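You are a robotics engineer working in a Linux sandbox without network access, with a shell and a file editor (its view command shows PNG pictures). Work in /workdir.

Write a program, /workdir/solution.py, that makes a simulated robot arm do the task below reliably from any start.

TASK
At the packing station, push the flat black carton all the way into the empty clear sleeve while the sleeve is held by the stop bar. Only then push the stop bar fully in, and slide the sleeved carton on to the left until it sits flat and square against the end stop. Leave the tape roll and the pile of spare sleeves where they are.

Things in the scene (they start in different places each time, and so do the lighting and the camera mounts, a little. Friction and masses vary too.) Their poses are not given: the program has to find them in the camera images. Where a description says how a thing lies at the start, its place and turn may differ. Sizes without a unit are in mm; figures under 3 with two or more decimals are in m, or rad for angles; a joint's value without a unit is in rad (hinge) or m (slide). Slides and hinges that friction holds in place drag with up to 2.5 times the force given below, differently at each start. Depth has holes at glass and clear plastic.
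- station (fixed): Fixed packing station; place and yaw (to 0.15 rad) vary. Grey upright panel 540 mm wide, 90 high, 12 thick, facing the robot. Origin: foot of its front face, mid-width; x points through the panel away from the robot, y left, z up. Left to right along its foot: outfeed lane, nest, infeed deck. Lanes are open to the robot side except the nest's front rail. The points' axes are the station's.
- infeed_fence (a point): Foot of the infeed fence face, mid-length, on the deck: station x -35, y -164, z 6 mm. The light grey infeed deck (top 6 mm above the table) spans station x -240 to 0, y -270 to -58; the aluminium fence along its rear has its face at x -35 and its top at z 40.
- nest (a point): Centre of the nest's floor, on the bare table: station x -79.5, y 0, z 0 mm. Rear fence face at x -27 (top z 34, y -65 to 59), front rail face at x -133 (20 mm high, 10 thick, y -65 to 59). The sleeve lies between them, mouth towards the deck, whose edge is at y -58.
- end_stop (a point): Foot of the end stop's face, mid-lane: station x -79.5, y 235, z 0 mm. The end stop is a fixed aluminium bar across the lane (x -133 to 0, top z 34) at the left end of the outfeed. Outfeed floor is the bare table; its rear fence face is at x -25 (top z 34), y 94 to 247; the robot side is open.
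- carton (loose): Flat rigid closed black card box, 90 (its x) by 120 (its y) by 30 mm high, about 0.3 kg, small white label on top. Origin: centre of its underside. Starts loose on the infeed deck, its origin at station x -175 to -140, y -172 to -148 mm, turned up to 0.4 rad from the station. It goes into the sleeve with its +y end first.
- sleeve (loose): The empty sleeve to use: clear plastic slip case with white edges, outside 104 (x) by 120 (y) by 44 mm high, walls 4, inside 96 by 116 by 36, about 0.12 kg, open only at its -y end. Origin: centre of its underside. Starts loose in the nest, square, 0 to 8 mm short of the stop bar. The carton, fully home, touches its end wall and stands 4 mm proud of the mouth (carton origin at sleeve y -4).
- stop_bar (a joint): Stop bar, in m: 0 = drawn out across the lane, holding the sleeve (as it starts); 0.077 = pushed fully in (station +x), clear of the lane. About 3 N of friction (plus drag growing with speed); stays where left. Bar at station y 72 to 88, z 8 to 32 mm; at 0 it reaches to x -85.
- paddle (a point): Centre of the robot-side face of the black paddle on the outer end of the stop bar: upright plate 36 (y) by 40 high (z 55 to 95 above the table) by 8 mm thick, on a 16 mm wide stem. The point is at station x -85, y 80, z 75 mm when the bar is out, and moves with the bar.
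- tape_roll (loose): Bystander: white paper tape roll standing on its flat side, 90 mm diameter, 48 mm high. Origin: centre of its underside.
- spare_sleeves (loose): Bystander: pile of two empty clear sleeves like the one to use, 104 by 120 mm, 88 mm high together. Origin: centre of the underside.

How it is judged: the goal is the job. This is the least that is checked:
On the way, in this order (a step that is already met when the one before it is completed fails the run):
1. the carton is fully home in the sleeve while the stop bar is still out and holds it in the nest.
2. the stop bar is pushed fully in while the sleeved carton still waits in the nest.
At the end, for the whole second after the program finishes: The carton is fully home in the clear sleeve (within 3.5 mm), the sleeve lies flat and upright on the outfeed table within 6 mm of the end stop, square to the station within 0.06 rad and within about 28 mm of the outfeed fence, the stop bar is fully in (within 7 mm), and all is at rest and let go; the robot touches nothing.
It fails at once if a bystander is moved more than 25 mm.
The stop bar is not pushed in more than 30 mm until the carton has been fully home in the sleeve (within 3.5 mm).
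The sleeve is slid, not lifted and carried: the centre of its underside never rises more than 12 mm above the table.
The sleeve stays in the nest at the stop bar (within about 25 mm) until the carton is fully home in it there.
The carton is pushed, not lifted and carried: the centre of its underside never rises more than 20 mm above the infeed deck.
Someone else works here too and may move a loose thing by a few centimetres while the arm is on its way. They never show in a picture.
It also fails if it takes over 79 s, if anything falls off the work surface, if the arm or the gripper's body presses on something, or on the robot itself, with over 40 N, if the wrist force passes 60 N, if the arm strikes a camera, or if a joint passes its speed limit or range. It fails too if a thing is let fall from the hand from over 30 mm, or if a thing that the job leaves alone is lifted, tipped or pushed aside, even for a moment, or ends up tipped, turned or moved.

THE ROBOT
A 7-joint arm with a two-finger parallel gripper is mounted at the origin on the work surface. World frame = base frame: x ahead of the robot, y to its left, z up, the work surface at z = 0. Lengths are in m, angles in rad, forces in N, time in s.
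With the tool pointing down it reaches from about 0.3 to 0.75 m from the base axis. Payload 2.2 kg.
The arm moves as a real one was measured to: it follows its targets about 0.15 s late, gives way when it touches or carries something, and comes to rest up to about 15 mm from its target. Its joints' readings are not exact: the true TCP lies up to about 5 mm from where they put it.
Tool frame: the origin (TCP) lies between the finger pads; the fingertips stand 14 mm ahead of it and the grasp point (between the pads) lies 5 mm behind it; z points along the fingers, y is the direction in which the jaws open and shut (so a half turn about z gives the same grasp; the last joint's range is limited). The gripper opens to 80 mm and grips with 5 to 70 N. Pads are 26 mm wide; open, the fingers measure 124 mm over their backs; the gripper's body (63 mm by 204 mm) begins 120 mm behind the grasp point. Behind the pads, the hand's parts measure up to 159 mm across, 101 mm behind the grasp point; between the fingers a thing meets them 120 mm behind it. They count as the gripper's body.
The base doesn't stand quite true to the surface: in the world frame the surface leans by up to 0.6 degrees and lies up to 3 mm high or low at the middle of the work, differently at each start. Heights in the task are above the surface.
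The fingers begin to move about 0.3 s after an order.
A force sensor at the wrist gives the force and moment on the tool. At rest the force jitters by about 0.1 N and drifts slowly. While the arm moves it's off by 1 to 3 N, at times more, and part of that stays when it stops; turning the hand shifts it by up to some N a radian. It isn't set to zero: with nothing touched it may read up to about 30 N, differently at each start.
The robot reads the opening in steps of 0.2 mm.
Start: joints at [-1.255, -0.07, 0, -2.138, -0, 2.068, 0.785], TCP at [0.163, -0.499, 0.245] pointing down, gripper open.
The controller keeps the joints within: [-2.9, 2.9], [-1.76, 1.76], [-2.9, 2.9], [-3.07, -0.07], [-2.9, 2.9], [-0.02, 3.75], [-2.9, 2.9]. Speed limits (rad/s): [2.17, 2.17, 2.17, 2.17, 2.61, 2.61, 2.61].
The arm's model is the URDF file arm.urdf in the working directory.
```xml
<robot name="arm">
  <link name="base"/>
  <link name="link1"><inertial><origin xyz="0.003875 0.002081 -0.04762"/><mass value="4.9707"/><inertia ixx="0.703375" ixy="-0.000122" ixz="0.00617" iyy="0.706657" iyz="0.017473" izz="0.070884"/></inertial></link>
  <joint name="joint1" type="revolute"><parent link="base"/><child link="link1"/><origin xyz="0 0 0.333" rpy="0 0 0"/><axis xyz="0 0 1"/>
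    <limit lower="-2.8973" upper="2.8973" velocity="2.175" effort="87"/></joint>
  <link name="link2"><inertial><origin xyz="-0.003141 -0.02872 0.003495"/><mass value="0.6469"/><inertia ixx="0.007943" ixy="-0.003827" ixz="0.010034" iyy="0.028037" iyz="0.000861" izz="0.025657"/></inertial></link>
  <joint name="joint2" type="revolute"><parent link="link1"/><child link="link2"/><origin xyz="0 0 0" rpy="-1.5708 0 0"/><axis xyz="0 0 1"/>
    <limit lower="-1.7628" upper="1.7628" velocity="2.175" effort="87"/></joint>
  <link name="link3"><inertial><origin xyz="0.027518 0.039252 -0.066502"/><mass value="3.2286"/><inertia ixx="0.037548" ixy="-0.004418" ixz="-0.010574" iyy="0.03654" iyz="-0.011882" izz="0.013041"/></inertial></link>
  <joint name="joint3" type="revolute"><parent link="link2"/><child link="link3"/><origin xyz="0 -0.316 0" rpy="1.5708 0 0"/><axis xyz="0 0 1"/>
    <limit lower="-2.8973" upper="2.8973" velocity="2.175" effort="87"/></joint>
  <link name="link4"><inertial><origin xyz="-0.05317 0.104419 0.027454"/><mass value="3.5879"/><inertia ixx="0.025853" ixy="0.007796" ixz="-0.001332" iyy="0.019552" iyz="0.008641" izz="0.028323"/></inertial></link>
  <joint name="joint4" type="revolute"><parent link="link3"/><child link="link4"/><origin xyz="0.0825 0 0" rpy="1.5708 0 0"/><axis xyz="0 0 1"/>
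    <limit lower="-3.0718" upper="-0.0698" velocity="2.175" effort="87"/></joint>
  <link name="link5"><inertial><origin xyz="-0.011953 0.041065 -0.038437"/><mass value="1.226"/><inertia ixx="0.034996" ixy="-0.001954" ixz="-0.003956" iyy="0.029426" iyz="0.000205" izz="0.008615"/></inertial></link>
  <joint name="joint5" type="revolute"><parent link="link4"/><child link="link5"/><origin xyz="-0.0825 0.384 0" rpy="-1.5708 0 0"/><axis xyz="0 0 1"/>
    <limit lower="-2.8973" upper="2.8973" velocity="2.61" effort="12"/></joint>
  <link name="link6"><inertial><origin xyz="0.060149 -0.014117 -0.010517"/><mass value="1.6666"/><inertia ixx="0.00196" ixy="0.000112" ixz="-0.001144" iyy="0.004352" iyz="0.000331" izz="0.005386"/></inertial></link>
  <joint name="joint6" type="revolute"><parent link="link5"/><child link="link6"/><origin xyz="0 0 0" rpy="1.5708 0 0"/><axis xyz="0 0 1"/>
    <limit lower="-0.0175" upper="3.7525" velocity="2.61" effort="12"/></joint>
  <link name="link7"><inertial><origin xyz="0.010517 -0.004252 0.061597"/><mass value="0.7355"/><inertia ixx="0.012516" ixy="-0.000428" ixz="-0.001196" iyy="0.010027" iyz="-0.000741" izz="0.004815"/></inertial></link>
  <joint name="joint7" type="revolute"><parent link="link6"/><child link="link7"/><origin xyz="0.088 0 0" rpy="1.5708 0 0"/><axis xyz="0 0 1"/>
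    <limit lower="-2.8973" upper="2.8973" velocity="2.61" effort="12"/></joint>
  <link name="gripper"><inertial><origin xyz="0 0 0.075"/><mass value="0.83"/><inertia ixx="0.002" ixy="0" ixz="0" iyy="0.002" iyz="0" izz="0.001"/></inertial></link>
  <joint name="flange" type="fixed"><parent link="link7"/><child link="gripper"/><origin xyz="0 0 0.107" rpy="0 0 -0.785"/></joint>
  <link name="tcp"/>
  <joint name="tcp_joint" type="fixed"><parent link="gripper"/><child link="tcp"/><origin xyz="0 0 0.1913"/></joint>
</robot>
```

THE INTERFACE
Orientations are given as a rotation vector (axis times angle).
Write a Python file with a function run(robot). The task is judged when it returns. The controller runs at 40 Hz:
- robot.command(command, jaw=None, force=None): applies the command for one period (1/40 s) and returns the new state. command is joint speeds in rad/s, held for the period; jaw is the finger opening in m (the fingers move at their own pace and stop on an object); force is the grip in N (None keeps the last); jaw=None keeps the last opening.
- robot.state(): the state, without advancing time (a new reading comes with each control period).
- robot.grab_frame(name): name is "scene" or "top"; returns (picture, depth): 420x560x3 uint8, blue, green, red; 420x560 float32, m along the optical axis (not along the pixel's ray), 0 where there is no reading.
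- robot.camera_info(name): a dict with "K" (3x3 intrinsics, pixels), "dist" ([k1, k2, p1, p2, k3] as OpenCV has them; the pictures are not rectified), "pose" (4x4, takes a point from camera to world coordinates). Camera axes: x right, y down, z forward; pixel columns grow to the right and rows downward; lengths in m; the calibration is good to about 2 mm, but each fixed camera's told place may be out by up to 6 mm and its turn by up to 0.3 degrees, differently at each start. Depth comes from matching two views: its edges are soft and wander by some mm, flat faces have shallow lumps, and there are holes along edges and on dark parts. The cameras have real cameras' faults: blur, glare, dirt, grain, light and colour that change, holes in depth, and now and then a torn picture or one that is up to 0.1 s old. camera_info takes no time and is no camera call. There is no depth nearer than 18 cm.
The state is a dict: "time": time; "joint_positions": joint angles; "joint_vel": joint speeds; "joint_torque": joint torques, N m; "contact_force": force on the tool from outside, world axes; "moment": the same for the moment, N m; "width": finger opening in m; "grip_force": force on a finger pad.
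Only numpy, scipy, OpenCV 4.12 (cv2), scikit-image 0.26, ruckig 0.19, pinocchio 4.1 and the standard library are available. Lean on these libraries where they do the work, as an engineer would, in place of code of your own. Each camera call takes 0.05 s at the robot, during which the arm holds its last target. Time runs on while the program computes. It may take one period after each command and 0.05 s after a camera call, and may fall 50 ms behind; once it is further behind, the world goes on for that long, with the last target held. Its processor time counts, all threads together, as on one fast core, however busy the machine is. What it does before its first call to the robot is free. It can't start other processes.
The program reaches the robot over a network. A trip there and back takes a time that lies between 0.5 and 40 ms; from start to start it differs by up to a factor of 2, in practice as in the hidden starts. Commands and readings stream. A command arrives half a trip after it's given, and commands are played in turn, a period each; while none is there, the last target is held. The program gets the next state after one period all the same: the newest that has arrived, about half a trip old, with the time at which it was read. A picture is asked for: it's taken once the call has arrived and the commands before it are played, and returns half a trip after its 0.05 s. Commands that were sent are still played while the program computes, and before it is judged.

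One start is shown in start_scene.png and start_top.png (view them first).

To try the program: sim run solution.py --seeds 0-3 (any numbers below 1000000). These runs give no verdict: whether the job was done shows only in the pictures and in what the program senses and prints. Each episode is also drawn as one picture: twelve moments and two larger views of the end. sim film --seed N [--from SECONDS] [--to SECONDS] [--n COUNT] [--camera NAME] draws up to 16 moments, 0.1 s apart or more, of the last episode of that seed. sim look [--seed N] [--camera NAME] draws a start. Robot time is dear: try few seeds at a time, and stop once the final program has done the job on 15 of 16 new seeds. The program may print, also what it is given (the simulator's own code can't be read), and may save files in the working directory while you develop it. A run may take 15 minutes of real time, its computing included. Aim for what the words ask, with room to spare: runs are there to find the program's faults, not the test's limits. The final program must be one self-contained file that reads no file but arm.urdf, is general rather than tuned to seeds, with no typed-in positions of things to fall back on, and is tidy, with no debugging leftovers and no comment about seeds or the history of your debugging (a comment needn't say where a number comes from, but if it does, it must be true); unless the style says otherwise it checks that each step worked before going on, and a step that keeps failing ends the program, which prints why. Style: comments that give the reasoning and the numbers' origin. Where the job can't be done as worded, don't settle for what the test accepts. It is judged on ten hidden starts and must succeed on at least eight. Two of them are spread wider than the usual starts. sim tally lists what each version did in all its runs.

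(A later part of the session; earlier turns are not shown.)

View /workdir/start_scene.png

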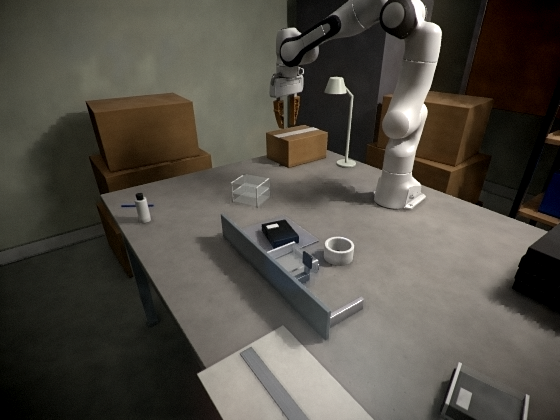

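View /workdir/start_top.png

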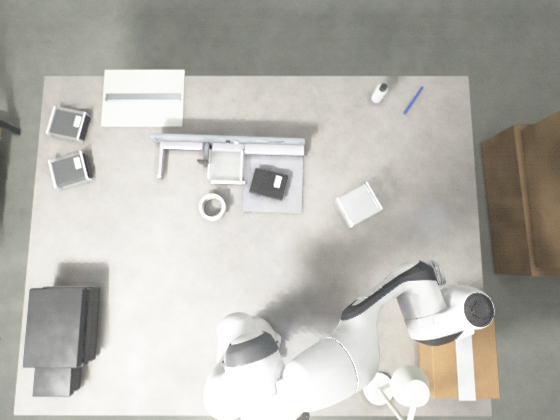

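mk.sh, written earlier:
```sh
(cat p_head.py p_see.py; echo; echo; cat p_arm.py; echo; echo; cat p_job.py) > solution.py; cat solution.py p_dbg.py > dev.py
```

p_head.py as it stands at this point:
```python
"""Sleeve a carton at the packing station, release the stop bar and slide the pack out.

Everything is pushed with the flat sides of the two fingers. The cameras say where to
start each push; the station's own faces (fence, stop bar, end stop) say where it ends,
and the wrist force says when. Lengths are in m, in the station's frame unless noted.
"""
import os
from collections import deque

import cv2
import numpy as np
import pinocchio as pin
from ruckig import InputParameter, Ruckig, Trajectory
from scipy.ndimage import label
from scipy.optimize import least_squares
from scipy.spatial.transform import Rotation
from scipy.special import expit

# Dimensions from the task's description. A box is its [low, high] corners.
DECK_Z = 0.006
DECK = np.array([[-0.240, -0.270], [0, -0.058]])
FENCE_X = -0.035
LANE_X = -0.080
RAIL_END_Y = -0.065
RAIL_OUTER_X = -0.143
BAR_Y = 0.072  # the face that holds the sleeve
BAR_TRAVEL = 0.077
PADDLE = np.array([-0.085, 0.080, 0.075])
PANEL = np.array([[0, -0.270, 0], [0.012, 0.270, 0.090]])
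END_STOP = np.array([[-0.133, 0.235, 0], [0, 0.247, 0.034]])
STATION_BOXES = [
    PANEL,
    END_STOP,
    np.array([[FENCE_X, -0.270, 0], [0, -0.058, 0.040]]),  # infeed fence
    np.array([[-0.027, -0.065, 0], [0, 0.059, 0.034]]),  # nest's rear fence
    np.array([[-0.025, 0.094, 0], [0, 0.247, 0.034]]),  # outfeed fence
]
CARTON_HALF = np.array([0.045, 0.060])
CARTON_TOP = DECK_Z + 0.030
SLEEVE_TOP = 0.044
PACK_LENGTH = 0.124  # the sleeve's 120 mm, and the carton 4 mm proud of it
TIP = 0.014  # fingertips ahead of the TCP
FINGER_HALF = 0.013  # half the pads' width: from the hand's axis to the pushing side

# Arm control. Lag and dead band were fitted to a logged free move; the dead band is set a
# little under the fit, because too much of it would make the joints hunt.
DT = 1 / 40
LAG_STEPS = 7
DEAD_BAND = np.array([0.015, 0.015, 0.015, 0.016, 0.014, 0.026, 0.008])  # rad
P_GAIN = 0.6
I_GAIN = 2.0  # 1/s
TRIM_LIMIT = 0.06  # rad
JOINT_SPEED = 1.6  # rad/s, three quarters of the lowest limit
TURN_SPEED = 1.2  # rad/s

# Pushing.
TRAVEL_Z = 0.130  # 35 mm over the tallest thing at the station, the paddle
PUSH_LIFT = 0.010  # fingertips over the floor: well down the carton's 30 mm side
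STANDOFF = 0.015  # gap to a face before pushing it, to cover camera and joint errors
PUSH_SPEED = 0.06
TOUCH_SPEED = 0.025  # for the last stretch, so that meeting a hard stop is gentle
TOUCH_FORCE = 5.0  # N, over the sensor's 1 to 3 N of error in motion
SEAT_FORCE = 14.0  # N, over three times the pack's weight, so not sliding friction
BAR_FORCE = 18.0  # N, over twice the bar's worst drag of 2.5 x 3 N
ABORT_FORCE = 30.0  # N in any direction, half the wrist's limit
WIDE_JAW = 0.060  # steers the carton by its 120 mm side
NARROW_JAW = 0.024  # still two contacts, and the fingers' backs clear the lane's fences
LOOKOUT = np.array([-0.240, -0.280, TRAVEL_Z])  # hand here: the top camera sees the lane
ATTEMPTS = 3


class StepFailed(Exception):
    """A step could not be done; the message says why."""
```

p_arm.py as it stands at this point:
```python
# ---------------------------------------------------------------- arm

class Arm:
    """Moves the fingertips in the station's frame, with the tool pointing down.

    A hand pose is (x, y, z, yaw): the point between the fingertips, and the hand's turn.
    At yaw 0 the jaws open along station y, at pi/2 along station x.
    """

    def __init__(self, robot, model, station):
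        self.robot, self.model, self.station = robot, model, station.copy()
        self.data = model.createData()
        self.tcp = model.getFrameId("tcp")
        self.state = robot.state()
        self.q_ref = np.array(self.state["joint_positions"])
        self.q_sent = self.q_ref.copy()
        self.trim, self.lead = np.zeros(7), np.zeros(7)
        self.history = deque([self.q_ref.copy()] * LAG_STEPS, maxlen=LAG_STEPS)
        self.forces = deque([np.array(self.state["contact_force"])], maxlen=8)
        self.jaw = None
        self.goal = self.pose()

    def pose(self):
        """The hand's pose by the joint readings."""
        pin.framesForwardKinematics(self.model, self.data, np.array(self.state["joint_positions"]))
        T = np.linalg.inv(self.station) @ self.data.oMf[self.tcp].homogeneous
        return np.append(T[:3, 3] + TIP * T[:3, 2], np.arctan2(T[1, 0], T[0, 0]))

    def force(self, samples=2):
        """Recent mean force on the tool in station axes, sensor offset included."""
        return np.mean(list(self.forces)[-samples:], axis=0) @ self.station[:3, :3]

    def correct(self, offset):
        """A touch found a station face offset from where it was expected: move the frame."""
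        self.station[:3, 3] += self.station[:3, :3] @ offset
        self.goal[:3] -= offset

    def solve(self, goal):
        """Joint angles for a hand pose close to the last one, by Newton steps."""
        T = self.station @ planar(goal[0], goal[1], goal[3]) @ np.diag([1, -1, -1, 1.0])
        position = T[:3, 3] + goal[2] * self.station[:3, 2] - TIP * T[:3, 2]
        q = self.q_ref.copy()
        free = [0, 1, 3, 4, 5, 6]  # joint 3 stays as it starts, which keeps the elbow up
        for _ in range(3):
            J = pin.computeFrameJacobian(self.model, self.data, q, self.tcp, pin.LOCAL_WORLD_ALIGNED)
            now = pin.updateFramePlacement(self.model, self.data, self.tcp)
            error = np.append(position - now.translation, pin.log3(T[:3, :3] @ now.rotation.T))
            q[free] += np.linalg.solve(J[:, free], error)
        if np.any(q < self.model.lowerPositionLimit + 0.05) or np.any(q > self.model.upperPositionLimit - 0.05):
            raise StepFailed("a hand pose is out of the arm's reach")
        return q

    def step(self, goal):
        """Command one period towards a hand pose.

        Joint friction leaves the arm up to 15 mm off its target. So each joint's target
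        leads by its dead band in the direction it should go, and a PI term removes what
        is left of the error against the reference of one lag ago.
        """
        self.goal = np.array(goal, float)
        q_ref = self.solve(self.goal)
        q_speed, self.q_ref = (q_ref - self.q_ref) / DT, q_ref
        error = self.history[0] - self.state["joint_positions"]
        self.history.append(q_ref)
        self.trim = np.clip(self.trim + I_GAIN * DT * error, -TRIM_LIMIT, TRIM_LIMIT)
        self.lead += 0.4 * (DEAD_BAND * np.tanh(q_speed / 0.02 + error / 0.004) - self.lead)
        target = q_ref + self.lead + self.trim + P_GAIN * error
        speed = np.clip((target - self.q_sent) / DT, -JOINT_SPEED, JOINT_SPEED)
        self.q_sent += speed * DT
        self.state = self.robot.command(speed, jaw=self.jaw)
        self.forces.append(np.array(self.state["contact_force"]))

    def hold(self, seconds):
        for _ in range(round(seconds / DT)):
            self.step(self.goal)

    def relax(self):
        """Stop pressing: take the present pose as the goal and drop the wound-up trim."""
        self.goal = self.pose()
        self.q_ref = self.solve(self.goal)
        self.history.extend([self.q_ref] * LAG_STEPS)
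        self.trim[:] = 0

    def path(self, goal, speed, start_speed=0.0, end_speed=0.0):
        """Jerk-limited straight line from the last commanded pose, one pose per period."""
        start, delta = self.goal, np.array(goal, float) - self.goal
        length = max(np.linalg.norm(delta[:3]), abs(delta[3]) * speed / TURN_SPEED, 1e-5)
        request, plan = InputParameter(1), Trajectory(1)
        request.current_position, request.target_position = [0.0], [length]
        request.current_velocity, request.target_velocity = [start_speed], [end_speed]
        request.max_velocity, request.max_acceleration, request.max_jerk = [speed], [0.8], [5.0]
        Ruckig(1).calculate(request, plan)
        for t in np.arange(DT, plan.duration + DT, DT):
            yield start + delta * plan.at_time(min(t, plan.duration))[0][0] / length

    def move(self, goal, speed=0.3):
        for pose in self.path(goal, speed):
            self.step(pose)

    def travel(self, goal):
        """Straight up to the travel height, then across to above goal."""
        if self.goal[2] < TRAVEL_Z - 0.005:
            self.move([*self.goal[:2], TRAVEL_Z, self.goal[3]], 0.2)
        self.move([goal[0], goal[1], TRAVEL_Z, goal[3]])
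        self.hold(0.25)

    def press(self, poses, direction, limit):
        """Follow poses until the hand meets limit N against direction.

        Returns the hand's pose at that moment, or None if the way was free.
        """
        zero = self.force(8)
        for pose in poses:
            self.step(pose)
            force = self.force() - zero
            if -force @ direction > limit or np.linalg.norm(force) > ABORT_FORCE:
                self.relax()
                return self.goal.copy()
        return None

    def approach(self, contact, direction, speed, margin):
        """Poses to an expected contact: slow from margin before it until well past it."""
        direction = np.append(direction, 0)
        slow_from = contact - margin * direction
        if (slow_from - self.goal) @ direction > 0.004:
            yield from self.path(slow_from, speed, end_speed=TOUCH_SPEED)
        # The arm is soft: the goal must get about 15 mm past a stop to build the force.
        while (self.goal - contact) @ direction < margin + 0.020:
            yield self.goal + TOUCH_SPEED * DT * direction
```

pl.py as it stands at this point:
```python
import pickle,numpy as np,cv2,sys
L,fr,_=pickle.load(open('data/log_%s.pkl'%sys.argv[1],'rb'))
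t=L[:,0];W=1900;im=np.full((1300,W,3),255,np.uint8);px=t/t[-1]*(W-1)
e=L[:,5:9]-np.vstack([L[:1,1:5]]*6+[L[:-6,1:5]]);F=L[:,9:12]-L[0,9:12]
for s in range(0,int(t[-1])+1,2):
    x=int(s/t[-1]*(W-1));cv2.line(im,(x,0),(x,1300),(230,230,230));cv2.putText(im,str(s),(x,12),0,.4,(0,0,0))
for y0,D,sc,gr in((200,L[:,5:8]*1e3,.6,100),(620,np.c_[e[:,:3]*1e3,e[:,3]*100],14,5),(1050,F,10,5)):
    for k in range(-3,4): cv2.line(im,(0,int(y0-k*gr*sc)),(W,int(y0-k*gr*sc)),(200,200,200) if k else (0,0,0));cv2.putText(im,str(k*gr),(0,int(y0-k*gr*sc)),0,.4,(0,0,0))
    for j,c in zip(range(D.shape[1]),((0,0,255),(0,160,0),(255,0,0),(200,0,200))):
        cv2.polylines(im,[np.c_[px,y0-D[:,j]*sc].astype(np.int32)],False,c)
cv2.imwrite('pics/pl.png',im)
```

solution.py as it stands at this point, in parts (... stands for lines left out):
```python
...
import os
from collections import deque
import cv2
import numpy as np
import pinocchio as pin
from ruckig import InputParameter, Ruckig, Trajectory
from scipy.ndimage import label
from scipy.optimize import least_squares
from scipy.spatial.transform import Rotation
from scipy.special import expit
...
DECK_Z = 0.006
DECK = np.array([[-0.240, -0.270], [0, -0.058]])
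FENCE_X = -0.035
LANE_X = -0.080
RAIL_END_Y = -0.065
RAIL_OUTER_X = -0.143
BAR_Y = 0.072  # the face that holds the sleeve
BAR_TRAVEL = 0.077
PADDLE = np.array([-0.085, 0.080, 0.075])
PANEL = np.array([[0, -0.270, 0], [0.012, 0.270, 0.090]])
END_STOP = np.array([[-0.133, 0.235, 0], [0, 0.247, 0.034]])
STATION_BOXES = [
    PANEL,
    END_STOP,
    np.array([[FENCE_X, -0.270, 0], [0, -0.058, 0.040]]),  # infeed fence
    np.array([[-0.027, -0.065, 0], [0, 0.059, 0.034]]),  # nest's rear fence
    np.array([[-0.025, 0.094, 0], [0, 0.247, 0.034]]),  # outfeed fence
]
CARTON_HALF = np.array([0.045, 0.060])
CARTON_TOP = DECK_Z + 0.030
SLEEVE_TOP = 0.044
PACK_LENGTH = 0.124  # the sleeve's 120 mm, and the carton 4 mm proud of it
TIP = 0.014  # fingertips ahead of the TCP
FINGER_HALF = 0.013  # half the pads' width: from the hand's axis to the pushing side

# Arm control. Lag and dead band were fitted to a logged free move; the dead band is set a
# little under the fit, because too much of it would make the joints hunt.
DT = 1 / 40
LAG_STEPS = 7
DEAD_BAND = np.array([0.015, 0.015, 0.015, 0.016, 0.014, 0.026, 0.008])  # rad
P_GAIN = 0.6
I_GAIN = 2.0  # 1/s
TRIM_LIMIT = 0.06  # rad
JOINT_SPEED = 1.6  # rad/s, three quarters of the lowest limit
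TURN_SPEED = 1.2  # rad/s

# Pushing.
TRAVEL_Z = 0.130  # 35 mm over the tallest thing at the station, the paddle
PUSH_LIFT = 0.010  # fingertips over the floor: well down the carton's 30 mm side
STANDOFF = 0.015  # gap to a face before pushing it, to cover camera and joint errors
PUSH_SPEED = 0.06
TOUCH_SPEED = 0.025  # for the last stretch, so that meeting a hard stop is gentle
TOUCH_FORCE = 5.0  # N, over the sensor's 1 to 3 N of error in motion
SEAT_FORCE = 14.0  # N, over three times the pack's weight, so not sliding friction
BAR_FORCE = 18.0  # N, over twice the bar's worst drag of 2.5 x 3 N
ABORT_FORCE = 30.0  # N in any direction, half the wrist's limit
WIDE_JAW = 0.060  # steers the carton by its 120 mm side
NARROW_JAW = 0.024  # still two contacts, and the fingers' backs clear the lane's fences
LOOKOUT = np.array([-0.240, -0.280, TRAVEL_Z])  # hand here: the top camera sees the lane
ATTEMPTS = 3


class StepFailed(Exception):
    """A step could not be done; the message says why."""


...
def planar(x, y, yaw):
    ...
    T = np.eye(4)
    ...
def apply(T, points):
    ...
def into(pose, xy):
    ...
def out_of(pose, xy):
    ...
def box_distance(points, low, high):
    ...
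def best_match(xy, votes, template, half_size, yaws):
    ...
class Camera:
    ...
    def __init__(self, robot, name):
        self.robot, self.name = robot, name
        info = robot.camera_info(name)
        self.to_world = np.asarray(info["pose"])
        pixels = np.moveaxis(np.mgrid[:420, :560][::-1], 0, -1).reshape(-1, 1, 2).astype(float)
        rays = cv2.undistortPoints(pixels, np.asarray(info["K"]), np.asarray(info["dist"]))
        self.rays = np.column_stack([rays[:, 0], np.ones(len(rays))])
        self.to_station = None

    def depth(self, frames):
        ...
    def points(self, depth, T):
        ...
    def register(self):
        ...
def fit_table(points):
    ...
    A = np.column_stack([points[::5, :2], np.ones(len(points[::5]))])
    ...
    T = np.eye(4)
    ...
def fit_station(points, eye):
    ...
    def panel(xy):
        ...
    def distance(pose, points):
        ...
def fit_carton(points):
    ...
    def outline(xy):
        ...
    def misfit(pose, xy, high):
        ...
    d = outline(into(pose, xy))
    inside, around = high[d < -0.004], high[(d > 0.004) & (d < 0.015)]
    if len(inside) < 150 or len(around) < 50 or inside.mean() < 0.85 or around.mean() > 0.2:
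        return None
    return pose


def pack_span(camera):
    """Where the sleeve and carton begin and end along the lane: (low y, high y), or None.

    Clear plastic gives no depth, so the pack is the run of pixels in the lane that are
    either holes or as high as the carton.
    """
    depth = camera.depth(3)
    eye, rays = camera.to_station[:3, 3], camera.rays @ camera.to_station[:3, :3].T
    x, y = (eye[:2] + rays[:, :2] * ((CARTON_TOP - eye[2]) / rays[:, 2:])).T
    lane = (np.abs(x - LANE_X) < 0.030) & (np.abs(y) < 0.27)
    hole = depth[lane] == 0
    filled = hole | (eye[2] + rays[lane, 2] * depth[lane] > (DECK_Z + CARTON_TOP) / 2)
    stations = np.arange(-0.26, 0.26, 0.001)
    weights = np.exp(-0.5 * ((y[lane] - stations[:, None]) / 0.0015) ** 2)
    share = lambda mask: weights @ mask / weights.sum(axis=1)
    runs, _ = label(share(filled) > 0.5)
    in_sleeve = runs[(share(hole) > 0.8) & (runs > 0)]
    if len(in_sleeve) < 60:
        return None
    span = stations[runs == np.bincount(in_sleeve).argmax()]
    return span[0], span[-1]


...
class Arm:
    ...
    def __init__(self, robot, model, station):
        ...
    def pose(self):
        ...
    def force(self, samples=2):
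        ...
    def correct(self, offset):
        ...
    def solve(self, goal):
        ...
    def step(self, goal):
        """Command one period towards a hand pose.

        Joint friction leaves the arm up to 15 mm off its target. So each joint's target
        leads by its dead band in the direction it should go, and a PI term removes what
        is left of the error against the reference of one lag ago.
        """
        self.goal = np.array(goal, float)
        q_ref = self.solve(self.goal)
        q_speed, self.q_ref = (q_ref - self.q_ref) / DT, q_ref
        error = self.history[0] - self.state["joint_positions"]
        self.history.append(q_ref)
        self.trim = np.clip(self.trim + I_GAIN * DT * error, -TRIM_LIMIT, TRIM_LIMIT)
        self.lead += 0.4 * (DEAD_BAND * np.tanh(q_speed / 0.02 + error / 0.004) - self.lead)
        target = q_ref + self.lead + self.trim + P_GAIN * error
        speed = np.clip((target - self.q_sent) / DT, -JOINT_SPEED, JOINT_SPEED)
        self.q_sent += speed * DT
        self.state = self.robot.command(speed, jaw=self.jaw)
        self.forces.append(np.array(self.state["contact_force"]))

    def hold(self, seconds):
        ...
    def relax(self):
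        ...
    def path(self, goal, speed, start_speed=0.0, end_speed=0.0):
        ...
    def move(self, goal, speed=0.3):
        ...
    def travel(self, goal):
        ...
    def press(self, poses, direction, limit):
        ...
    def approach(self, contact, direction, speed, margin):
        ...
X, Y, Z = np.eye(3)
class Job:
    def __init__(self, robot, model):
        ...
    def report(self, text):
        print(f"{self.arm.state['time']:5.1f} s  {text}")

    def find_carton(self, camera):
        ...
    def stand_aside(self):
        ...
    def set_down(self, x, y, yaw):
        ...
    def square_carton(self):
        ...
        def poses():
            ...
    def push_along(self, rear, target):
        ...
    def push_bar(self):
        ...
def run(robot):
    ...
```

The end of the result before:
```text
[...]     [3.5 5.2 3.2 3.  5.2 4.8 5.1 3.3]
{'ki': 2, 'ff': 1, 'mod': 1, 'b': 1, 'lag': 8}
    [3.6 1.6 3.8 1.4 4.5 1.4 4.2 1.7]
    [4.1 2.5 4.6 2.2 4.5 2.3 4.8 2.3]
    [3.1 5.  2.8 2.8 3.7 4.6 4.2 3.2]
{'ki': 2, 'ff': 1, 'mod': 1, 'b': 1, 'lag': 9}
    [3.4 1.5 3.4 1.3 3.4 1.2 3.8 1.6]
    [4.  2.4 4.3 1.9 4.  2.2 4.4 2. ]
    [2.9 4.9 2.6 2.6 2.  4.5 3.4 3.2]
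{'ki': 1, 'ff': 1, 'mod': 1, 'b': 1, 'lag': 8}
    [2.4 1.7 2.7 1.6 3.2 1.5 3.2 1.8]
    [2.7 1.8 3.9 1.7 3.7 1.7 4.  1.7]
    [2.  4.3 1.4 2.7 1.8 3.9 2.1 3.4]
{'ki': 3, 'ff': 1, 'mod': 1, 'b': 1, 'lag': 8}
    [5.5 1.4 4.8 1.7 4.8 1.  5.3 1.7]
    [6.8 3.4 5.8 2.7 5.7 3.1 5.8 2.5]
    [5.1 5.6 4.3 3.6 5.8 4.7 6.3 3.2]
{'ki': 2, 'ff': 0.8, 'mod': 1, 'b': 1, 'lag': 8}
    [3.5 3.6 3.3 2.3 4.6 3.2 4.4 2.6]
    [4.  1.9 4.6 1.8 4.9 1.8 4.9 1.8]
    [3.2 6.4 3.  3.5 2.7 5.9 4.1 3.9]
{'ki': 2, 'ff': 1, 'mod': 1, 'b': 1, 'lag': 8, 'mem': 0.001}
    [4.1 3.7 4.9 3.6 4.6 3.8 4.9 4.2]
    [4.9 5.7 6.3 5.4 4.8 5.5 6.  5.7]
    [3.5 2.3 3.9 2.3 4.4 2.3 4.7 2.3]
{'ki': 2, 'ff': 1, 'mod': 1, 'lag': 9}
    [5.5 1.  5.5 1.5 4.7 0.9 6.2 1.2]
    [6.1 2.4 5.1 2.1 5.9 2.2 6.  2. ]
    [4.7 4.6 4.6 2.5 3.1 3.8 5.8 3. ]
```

```bash
cd /workdir; python3 - <<'E'
s=open('p_head.py').read()
a=s.index('# Arm control.');b=s.index('TRIM_LIMIT')
s=s[:a]+'''# The arm behaves like springs and dampers at the joints and at the flange, with dry joint
# friction. The values were fitted to logged free moves and rounded; joint 5 hardly moves in
# this job, so its friction is copied from joint 6.
JOINT_STIFFNESS = np.diag([32, 22, 41, 17, 21, 22, 8.0])  # N m/rad
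JOINT_DAMPING = np.diag([5.0, 3.6, 4.4, 5.1, 3.0, 2.2, 1.0])  # N m s/rad
JOINT_FRICTION = np.array([0.9, 1.4, 0.75, 0.53, 0.8, 0.8, 0.29])  # N m
FLANGE_STIFFNESS = np.repeat([640, 14.0], 3)  # N/m, N m/rad
FLANGE_DAMPING = np.repeat([37, 2.1], 3)
DT = 1 / 40
FOLLOW_TIME = 0.12  # s, the lag that every joint is made to share
LAG_STEPS = 8  # that lag plus the delay from command to reading, in periods
I_GAIN = 1.5  # 1/s; no proportional term, as with this delay it makes the arm swing
'''+s[b:]
open('p_head.py','w').write(s)
s=open('p_arm.py').read()
a=s.index("        Joint friction leaves");b=s.index("        speed = np.clip(")
s=s[:a]+'''        Friction and damping would bend the path by 10 mm. So the joint targets lead by the
        spring stretch needed to overcome them, and an integrator trims what is left of the
        error against the reference of one lag ago.
        """
        self.goal = np.array(goal, float)
        q_ref = self.solve(self.goal)
        q_speed, self.q_ref = (q_ref - self.q_ref) / DT, q_ref
        error = self.history[0] - self.state["joint_positions"]
        self.history.append(q_ref)
        self.trim = np.clip(self.trim + I_GAIN * DT * error, -TRIM_LIMIT, TRIM_LIMIT)
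        J = pin.computeFrameJacobian(self.model, self.data, q_ref, self.flange, pin.LOCAL_WORLD_ALIGNED)
        drag = JOINT_FRICTION * np.tanh(q_speed / 0.01) + (JOINT_DAMPING + J.T * FLANGE_DAMPING @ J) @ q_speed
        lead = np.linalg.solve(JOINT_STIFFNESS + J.T * FLANGE_STIFFNESS @ J, drag) - FOLLOW_TIME * q_speed
        self.lead += 0.4 * (lead - self.lead)  # smoothed, so that a reversal is no jolt
        target = q_ref + self.lead + self.trim
'''+s[b:]
s=s.replace('self.tcp = model.getFrameId("tcp")','self.tcp, self.flange = model.getFrameId("tcp"), model.getFrameId("gripper")')
open('p_arm.py','w').write(s)
E
sed -i 's/\]\]\*6+\[L\[:-6/]]*7+[L[:-7/' pl.py; sh mk.sh; sim run dev.py --seeds 1; python3 pl.py 020074
```

View /workdir/pics/pl.png

```text
seed 1: ran (48.88 s, 0.59 s of it while the program computed)
  peaks (forces smoothed over 0.04 s; joint_speed as a share of its limit): {'wrist_N': 20.81, 'joint_speed': 0.62}
  printed:
      1.1 s  carton [-0.1551 -0.1716  0.0335]
      3.7 s  carton [-0.1555 -0.1707  0.0399]
      6.2 s  touch [-0.2278 -0.1744  0.0096  0.0342] floor 0.006 -0.2280317684055775 -0.17402956203097916
      6.9 s  carton [-0.1557 -0.1709  0.038 ]
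     10.4 s  fence [-0.138  -0.1719  0.0165  0.0021] [-0.     -0.0003  0.0005  0.0021]
     13.2 s  carton [-0.0797 -0.1738 -0.031 ] span (np.float64(-0.051999999999999824), np.float64(0.0860000000000003))
     18.0 s  touch [-0.0802 -0.2624  0.007   1.5709] floor 0.006 -0.08 -0.2617893864748196
     23.0 s  stop [-0.0797 -0.0729  0.0156  1.5682] [ 0.0003 -0.0079 -0.0004 -0.0026]
     26.1 s  span (np.float64(-0.04899999999999982), np.float64(0.0870000000000003))
     32.9 s  bar [-0.0197  0.0799  0.061   0.0019] [ 0.0013 -0.0001  0.001   0.0019]
     38.9 s  touch [-0.0798 -0.0798  0.005   1.5718] floor 0.006 -0.08 -0.08
     43.8 s  stop [-0.081   0.098   0.0162  1.5714] [-0.001  -0.      0.0002  0.0006]
     47.4 s  span (np.float64(0.11000000000000032), np.float64(0.24500000000000044))
    log 020074
seed 1 drawn, picture: /workdir/pics/film_9_1.png
1 run
```

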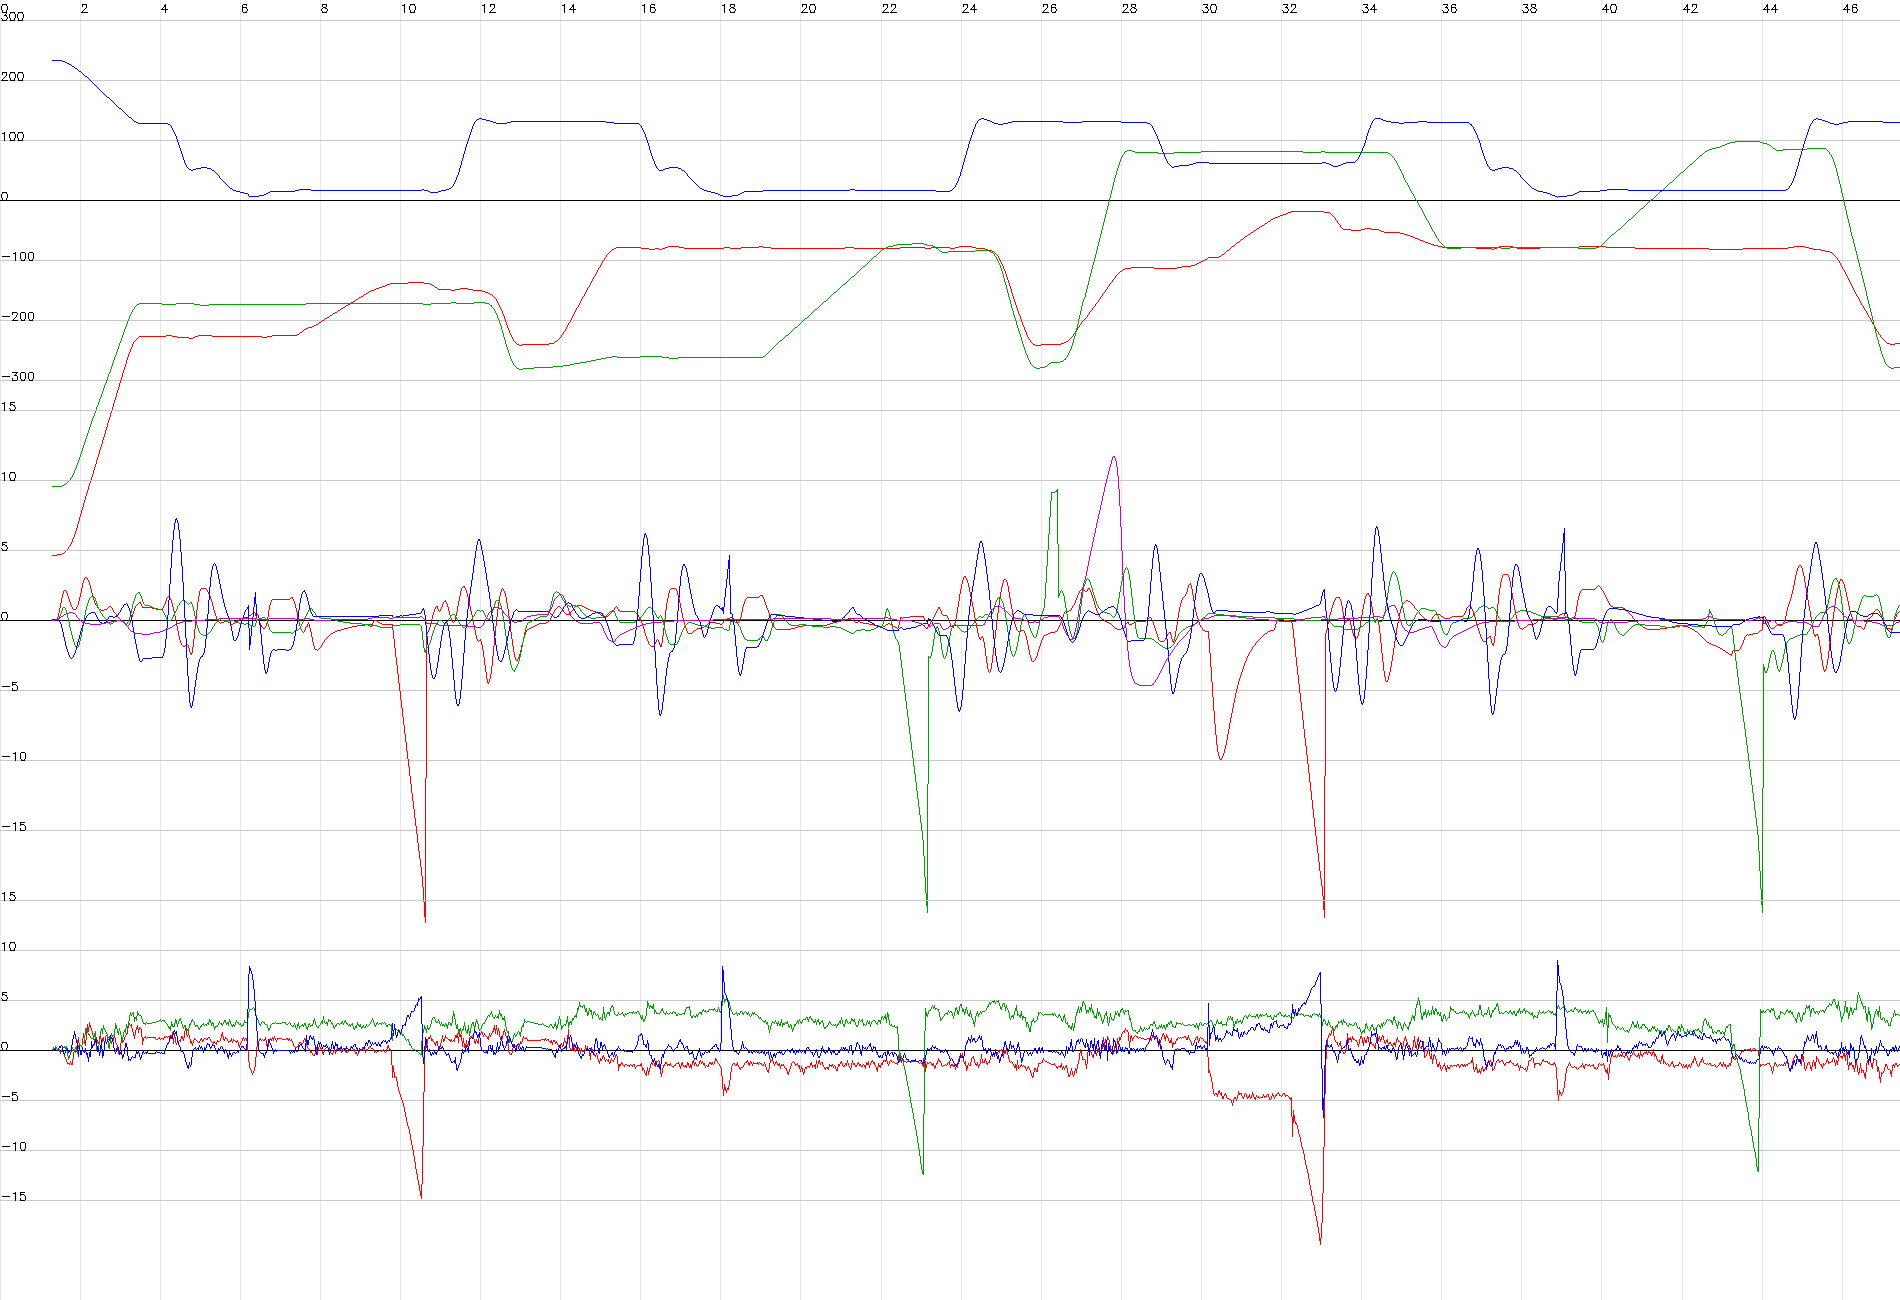

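```bash
cd /workdir; cat > rect.py <<'E'
import pickle,numpy as np,cv2,sys
rows=[]
for tag in sys.argv[1:]:
    L,fr,info=pickle.load(open('data/log_%s.pkl'%tag,'rb'));row=[]
    tops=[f for f in fr if f[1]=='top' and f[3] is not None]
    sel=[tops[0]]+[f for f,g in zip(tops[1:],tops[:-1]) if f[0]-g[0]>1.5]
    for t,n,d,T,im in (sel[:3]+sel[-1:] if len(sel)>3 else sel):
        x,y=np.mgrid[30:-300:-1.25,290:-310:-1.25]/1e3
        P=(np.stack([x,y,x*0+.038],-1)-T[:3,3])@T[:3,:3];uv=(P/P[...,2:])@info[n]['K'].T
        o=cv2.remap(im,uv[...,0].astype('f4'),uv[...,1].astype('f4'),cv2.INTER_CUBIC)
        for yy in(-52,72,111,235): cv2.line(o,(int((290-yy)/1.25),140),(int((290-yy)/1.25),160),(0,0,255))
        cv2.putText(o,'%s %.1f'%(tag,t),(5,255),0,.5,(0,0,255));row.append(o)
    rows.append(np.hstack(row+[row[0]*0]*(4-len(row))))
cv2.imwrite('pics/rect.png',np.vstack(rows))
E
python3 rect.py 020074
```

View /workdir/pics/rect.png

View /workdir/pics/film_9_1.png

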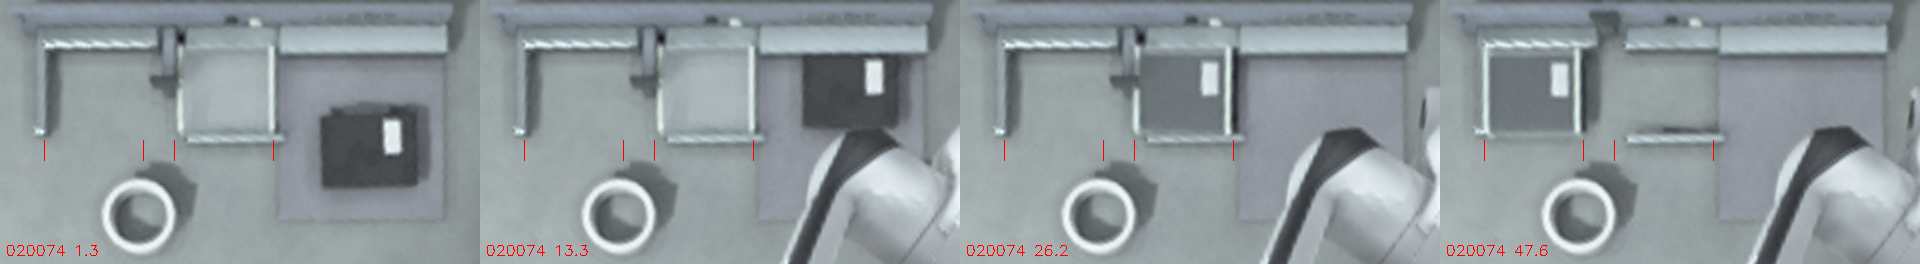

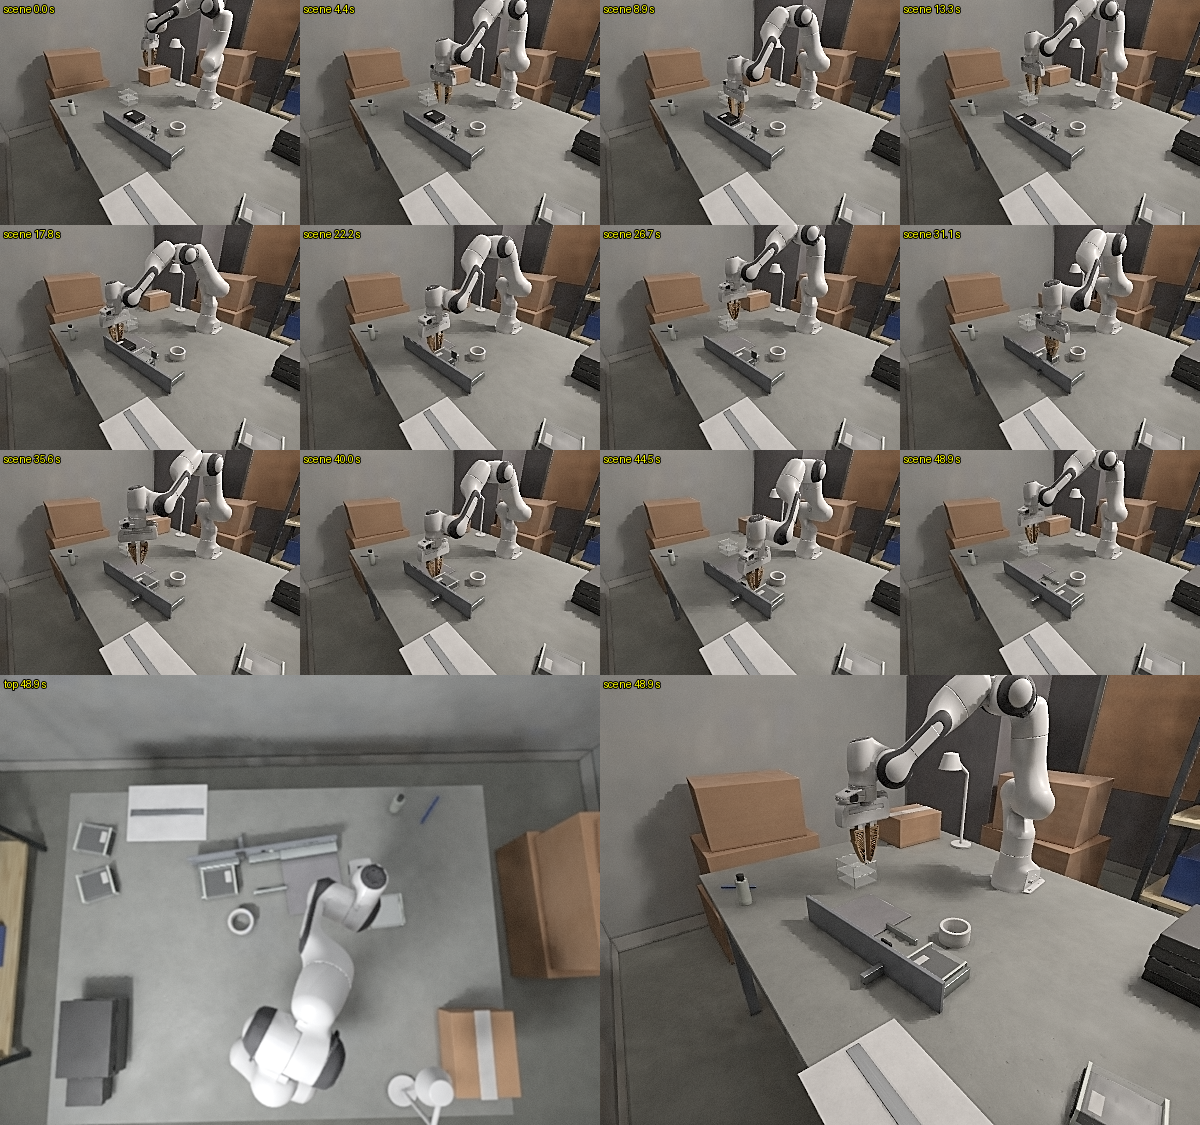

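```bash
cd /workdir; python3 - <<'E'
s=open('p_head.py').read()
s=s.replace("import os\n","")
s=s.replace("JOINT_SPEED = 1.6  # rad/s, three quarters of the lowest limit","SPEED_SHARE = 0.75  # of each joint's speed limit")
s=s.replace("LOOKOUT = np.array([-0.240, -0.280, TRAVEL_Z])","LOOKOUT = np.array([-0.250, -0.320, TRAVEL_Z])")
s=s.replace("PADDLE = np","HOME_REAR = BAR_Y - 0.124\nPADDLE = np") if 0 else s
s=s.replace("TIP = 0.014","REAR_IN_NEST = BAR_Y - PACK_LENGTH  # y of the carton's rear when it is home\nREAR_AT_END = END_STOP[0, 1] - PACK_LENGTH  # and when the pack is at the end stop\nTIP = 0.014")
s=s.replace("ATTEMPTS = 3","TOUCH_TOLERANCE = 0.016  # worst mismatch of cameras and joint readings before a touch\nATTEMPTS = 3")
s=s.replace("TURN_SPEED = 1.2","TURN_SPEED = 1.3")
open('p_head.py','w').write(s)
s=open('p_arm.py').read()
s=s.replace("        speed = np.clip((target - self.q_sent) / DT, -JOINT_SPEED, JOINT_SPEED)","        limit = SPEED_SHARE * self.model.velocityLimit\n        speed = np.clip((target - self.q_sent) / DT, -limit, limit)")
open('p_arm.py','w').write(s)
s=open('p_see.py').read()
a=s.index("def pack_span")
s=s[:a]+'''def measure_pack(camera):
    """The sleeve as seen from above: (y of the pack's rear, x of its centre, yaw).

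    Clear plastic gives no depth, so the sleeve is the large hole in the lane. The pack is
    that hole and whatever of the carton's height adjoins it.
    """
    depth = camera.depth(3)
    eye, rays = camera.to_station[:3, 3], camera.rays @ camera.to_station[:3, :3].T
    xy = eye[:2] + rays[:, :2] * ((CARTON_TOP - eye[2]) / rays[:, 2:])
    off_lane, along = np.abs(xy[:, 0] - LANE_X), np.abs(xy[:, 1]) < PANEL[1, 1]

    holes, _ = label(((depth == 0) & along & (off_lane < 0.09)).reshape(IMAGE_SHAPE))
    sizes = np.bincount(holes.ravel(), minlength=2)[1:]
    if sizes.max() < 400:  # the sleeve's top covers about 900 pixels
        raise StepFailed("the sleeve is not in the lane")
    sleeve = xy[holes.ravel() == sizes.argmax() + 1]
    centre, _, degrees = cv2.minAreaRect(sleeve.astype(np.float32))
    yaw = np.radians((degrees + 45) % 90 - 45)

    # Walk back from the sleeve's centre until less than half the lane's width is filled.
    lane = along & (off_lane < 0.030)
    height = eye[2] + rays[lane, 2] * depth[lane]
    filled = (depth[lane] == 0) | (height > (DECK_Z + CARTON_TOP) / 2)
    for y in np.arange(centre[1], PANEL[0, 1], -0.001):
        if np.average(filled, weights=np.exp(-0.5 * ((xy[lane, 1] - y) / 0.0015) ** 2)) < 0.5:
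            break
    return y, centre[0], yaw


def measure_bar(camera):
    """How far the stop bar is pushed in, from the paddle's near edge as seen from above."""
    x, y, z = camera.points(camera.depth(3), camera.to_station).T
    paddle = (np.abs(y - PADDLE[1]) < 0.012) & (np.abs(z - 0.085) < 0.02) & (x > -0.12) & (x < 0.01)
    if paddle.sum() < 5:
        raise StepFailed("the paddle is not in view")
    return np.percentile(x[paddle], 10) - PADDLE[0]
'''
s=s.replace("np.mgrid[:420, :560][::-1]","np.indices(IMAGE_SHAPE)[::-1]")
open('p_see.py','w').write(s)
s=open('p_head.py').read()
s=s.replace("TIP = 0.014","IMAGE_SHAPE = (420, 560)\nTIP = 0.014")
open('p_head.py','w').write(s)
E
cat > p_job.py <<'E'
# ---------------------------------------------------------------- the job

X, Y, Z = np.eye(3)


def attempt(name, action, recover=None):
    """Run a step, which checks itself, until it works or has failed ATTEMPTS times."""
    for _ in range(ATTEMPTS):
        try:
            return action()
        except StepFailed as failure:
            reason = f"{name}: {failure}"
            print(reason)
            if recover:
                recover()
    raise StepFailed(reason)


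def expect(stop, end, axis, tolerance, what):
    """Check that a push met its stop where it should; return by how much it differs."""
    if stop is None:
        raise StepFailed(f"{what} met no resistance")
    miss = stop[axis] - end[axis]
    if abs(miss) > tolerance:
        raise StepFailed(f"{what} stopped {1000 * miss:+.0f} mm from where it should")
    return miss


def is_flush(carton):
    """Against the infeed fence, to within what the top camera can tell."""
    return carton[0] + CARTON_HALF[0] > FENCE_X - 0.004 and abs(carton[2]) < 0.06


class Job:
    """The three steps. Each starts from a fresh look, so that it can be repeated."""

    def __init__(self, robot, model):
        self.top, self.scene = Camera(robot, "top"), Camera(robot, "scene")
        views = np.array([attempt("finding the station", c.register) for c in (self.top, self.scene)])
        # The two cameras' errors are independent, so their mean is the better estimate.
        station = views.mean(axis=0)
        station[:3, :3] = Rotation.from_matrix(views[:, :3, :3]).mean().as_matrix()
        self.arm = Arm(robot, model, station)

    def report(self, text):
        print(f"{self.arm.state['time']:5.1f} s  {text}")

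    def find_carton(self, camera):
        return fit_carton(camera.points(camera.depth(3), camera.to_station))

    def moved_carton(self, carton):
        """The carton's new pose if someone has moved it, else None.

        The arm now hides it from above, but the scene camera looks in from the far side.
        The limits are several times the two cameras' usual disagreement.
        """
        seen = self.find_carton(self.scene)
        self.report(f"DBG scene {seen} vs {carton}")
        if seen is None or (np.linalg.norm(seen[:2] - carton[:2]) < 0.008 and abs(seen[2] - carton[2]) < 0.15):
            return None
        return seen

    def stand_aside(self):
        self.arm.travel([*LOOKOUT, self.arm.goal[3]])

    def set_down(self, x, y, yaw):
        """Lower the fingers until they feel the floor, then lift them to pushing height."""
        arm = self.arm
        on_deck = box_distance(np.array([x, y]), *DECK) < 0
        floor = np.array([x, y, DECK_Z if on_deck else DECK_Z / 2, yaw])
        touch = arm.press(arm.path([x, y, SLEEVE_TOP + 0.015, yaw], 0.2), -Z, 2 * TOUCH_FORCE)
        if touch is None:
            arm.hold(0.2)
            touch = arm.press(arm.approach(floor, -Z, PUSH_SPEED, 0.012), -Z, TOUCH_FORCE)
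        miss = expect(touch, floor, 2, TOUCH_TOLERANCE, "lowering the fingers")
        self.report(f"DBG touch {miss:.4f} {on_deck}")
        if on_deck:
            arm.correct(miss * Z)
        # Off the deck's edge the floor may be the table, and the deck must still be cleared.
        arm.move([x, y, arm.goal[2] + PUSH_LIFT + (0 if on_deck else DECK_Z), yaw], 0.05)
        arm.hold(0.3)

    def push(self, poses, direction, force):
        """Push until something holds, then back off so that the fingers lift clear."""
        stop = self.arm.press(poses, direction, force)
        self.arm.move(self.arm.goal - 0.012 * np.append(direction, 0), PUSH_SPEED)
        return stop

    def square_carton(self, carton):
        """Push the carton flat against the infeed fence, which lines it up with the sleeve."""
        arm = self.arm
        arm.jaw = WIDE_JAW

        def behind(gap):
            # Off centre if need be, to keep the left finger clear of the nest's front rail.
            along = np.clip(RAIL_END_Y - WIDE_JAW - carton[1], -0.015, 0)
            return out_of(carton, [-CARTON_HALF[0] - FINGER_HALF - gap, along])

        arm.travel([*behind(STANDOFF), TRAVEL_Z, carton[2]])
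        seen = self.moved_carton(carton)
        if seen is not None:
            self.report("the carton has been moved; following it")
            carton = seen
            arm.travel([*behind(STANDOFF), TRAVEL_Z, carton[2]])
        self.set_down(*behind(STANDOFF), carton[2])
        if self.moved_carton(carton) is not None:
            raise StepFailed("the carton was moved")

        # The fingers meet the carton's side squarely and turn it on the way. It ends no
        # further left than it began, as the front rail is there.
        z = arm.goal[2]
        end = np.array([FENCE_X - 2 * CARTON_HALF[0] - FINGER_HALF, min(carton[1], behind(0)[1]), z, 0])
        end[1] = max(end[1], carton[1] - 0.015)

        def poses():
            contact = np.array([*behind(0), z, carton[2]])
            if contact[0] < end[0] - 0.025:
                yield from arm.path(contact, PUSH_SPEED, 0, TOUCH_SPEED)
                yield from arm.path(end - [0.012, 0, 0, 0], 0.04, TOUCH_SPEED, TOUCH_SPEED)
            else:
                yield from arm.path(end - [0.012, 0, 0, 0], 0.04)
            yield from arm.approach(end, X, PUSH_SPEED, 0.012)

        stop = self.push(poses(), X, SEAT_FORCE)
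        miss = expect(stop, end, 0, TOUCH_TOLERANCE, "the push to the fence")
        self.stand_aside()
        carton = self.find_carton(self.top)
        self.report(f"DBG fence {miss:.4f} {carton}")
        if carton is None or not is_flush(carton):
            raise StepFailed("the carton is not flush with the fence")
        arm.correct(miss * X)
        self.report("the carton is flush with the fence")
        return carton

    def get_behind(self, rear, offset=0.0, turn=0.0):
        """Put the fingers down in the lane, behind an end face at y = rear."""
        self.arm.jaw = NARROW_JAW
        x, y, yaw = LANE_X + offset, rear - FINGER_HALF - STANDOFF, np.pi / 2 + turn
        self.arm.travel([x, y, TRAVEL_Z, yaw])
        self.set_down(x, y, yaw)

    def push_along(self, rear, tolerance, what):
        """Push along the lane until the carton's rear is held at y = rear."""
        end = np.array([LANE_X, rear - FINGER_HALF, self.arm.goal[2], np.pi / 2])
        stop = self.push(self.arm.approach(end, Y, PUSH_SPEED, TOUCH_TOLERANCE), Y, SEAT_FORCE)
        return expect(stop, end, 1, tolerance, what)

    def load_sleeve(self):
        carton = self.find_carton(self.top)
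        self.report(f"DBG carton {carton}")
        if carton is not None:
            if not is_flush(carton):
                carton = self.square_carton(carton)
            rear = carton[1] - CARTON_HALF[1]
        else:
            rear = measure_pack(self.top)[0]  # it may be part way in after an earlier attempt
        # The mouth leaves only 2.5 mm on the robot's side. Starting a little off the lane's
        # centre and aimed at the fence keeps the carton sliding along the fence.
        self.get_behind(rear, offset=-0.004, turn=-0.02)
        if carton is not None and self.moved_carton(carton) is not None:
            raise StepFailed("the carton was moved")
        miss = self.push_along(REAR_IN_NEST, TOUCH_TOLERANCE, "the push into the sleeve")
        self.stand_aside()
        rear = measure_pack(self.top)[0]
        self.report(f"DBG home {miss:.4f} {rear:.4f} bar {measure_bar(self.top):.4f}")
        if abs(rear - REAR_IN_NEST) > 0.006 or self.find_carton(self.top) is not None:
            raise StepFailed("the carton is not home in the sleeve")
        self.arm.correct(miss * Y)
        self.report("the carton is home")

    def push_bar(self):
        arm = self.arm
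        arm.jaw = 0.0
        # Fingertips low on the paddle, yet 16 mm over the sleeve.
        start = np.array([PADDLE[0] - FINGER_HALF - STANDOFF, PADDLE[1], SLEEVE_TOP + 0.016, 0])
        arm.travel(start)
        if arm.press(arm.path(start, 0.12), -Z, 2 * TOUCH_FORCE) is not None:
            raise StepFailed("something is in the way in front of the paddle")
        arm.hold(0.3)
        end = np.array([PADDLE[0] + BAR_TRAVEL - FINGER_HALF, *start[1:]])
        stop = self.push(arm.approach(end, X, 0.04, 0.008), X, BAR_FORCE)
        miss = expect(stop, end, 0, 0.006, "the push on the paddle")
        self.report(f"DBG bar {miss:.4f}")
        self.report("the stop bar is in")

    def slide_out(self):
        pass


def run(robot):
    model = pin.buildModelFromUrdf("arm.urdf")
    try:
        job = Job(robot, model)
        for name, step in (("loading the sleeve", job.load_sleeve), ("pushing the stop bar", job.push_bar),
                           ("sliding the pack out", job.slide_out)):
            attempt(name, step, job.stand_aside)
    except StepFailed as failure:
        print(f"Gave up on {failure}")
E
python3 - <<'E'
s=open('/workdir/p_job.py').read()
s=s.replace('''        stop = self.push(arm.approach(end, X, 0.04, 0.008), X, BAR_FORCE)
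        miss = expect(stop, end, 0, 0.006, "the push on the paddle")
        self.report(f"DBG bar {miss:.4f}")
''','''        stop = self.push(arm.approach(end, X, 0.04, 0.008), X, BAR_FORCE)
        miss = expect(stop, end, 0, 0.008, "the push on the paddle")
        self.stand_aside()
        travel = measure_bar(self.top)
        self.report(f"DBG bar {miss:.4f} {travel:.4f}")
        if travel < BAR_TRAVEL - 0.007:
            raise StepFailed(f"the bar is only {1000 * travel:.0f} mm in")
''').replace('''        pass
''','''        self.get_behind(measure_pack(self.top)[0])
        miss = self.push_along(REAR_AT_END, 0.008, "the push to the end stop")
        self.stand_aside()
        rear, x, yaw = measure_pack(self.top)
        self.report(f"DBG end {miss:.4f} {rear:.4f} {x:.4f} {yaw:.3f} bar {measure_bar(self.top):.4f}")
        if abs(rear - REAR_AT_END) > 0.006 or abs(x - LANE_X) > 0.020 or abs(yaw) > 0.05:
            raise StepFailed("the pack is not square against the end stop")
        self.report("the pack is at the end stop")
''')
open('/workdir/p_job.py','w').write(s)
E
cat > t_m.py <<'E'
import pickle,sys
exec(open('solution.py').read())
for tag in sys.argv[1:]:
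  L,fr,info=pickle.load(open('data/log_%s.pkl'%tag,'rb'))
  class R:
    def camera_info(s,n): return info[n]
  for t,n,d,T,im in fr:
    if T is None: continue
    c=Camera(R(),n);c.to_station=T;c.depth=lambda k:d
    print(tag,n,round(t,1),fit_carton(c.points(d,T)),*((np.round(measure_pack(c),4),measure_bar(c)) if n=='top' else ()))
E
sh mk.sh; python3 t_m.py 020074
```

```text
020074 top 1.3 [-0.15507264 -0.17158724  0.0334627 ] [-0.0533 -0.0806  0.0027] -0.00017919190092001436
020074 scene 3.9 [-0.15545288 -0.17071952  0.03986041]
020074 scene 7.1 [-0.15574151 -0.17086805  0.03797014]
020074 top 13.3 [-0.0796951  -0.17378939 -0.03101969] [-0.0513 -0.0806  0.0027] -0.0010029848808748854
020074 top 13.5 [-0.07973466 -0.17387512 -0.02731486] [-0.0533 -0.0806  0.0027] -0.0003892593091434776
020074 top 26.2 None [-0.0496 -0.0803  0.0013] -0.0008078503512494867
020074 top 47.6 None [ 0.1089 -0.0845  0.0031] 0.07799608330025314
```

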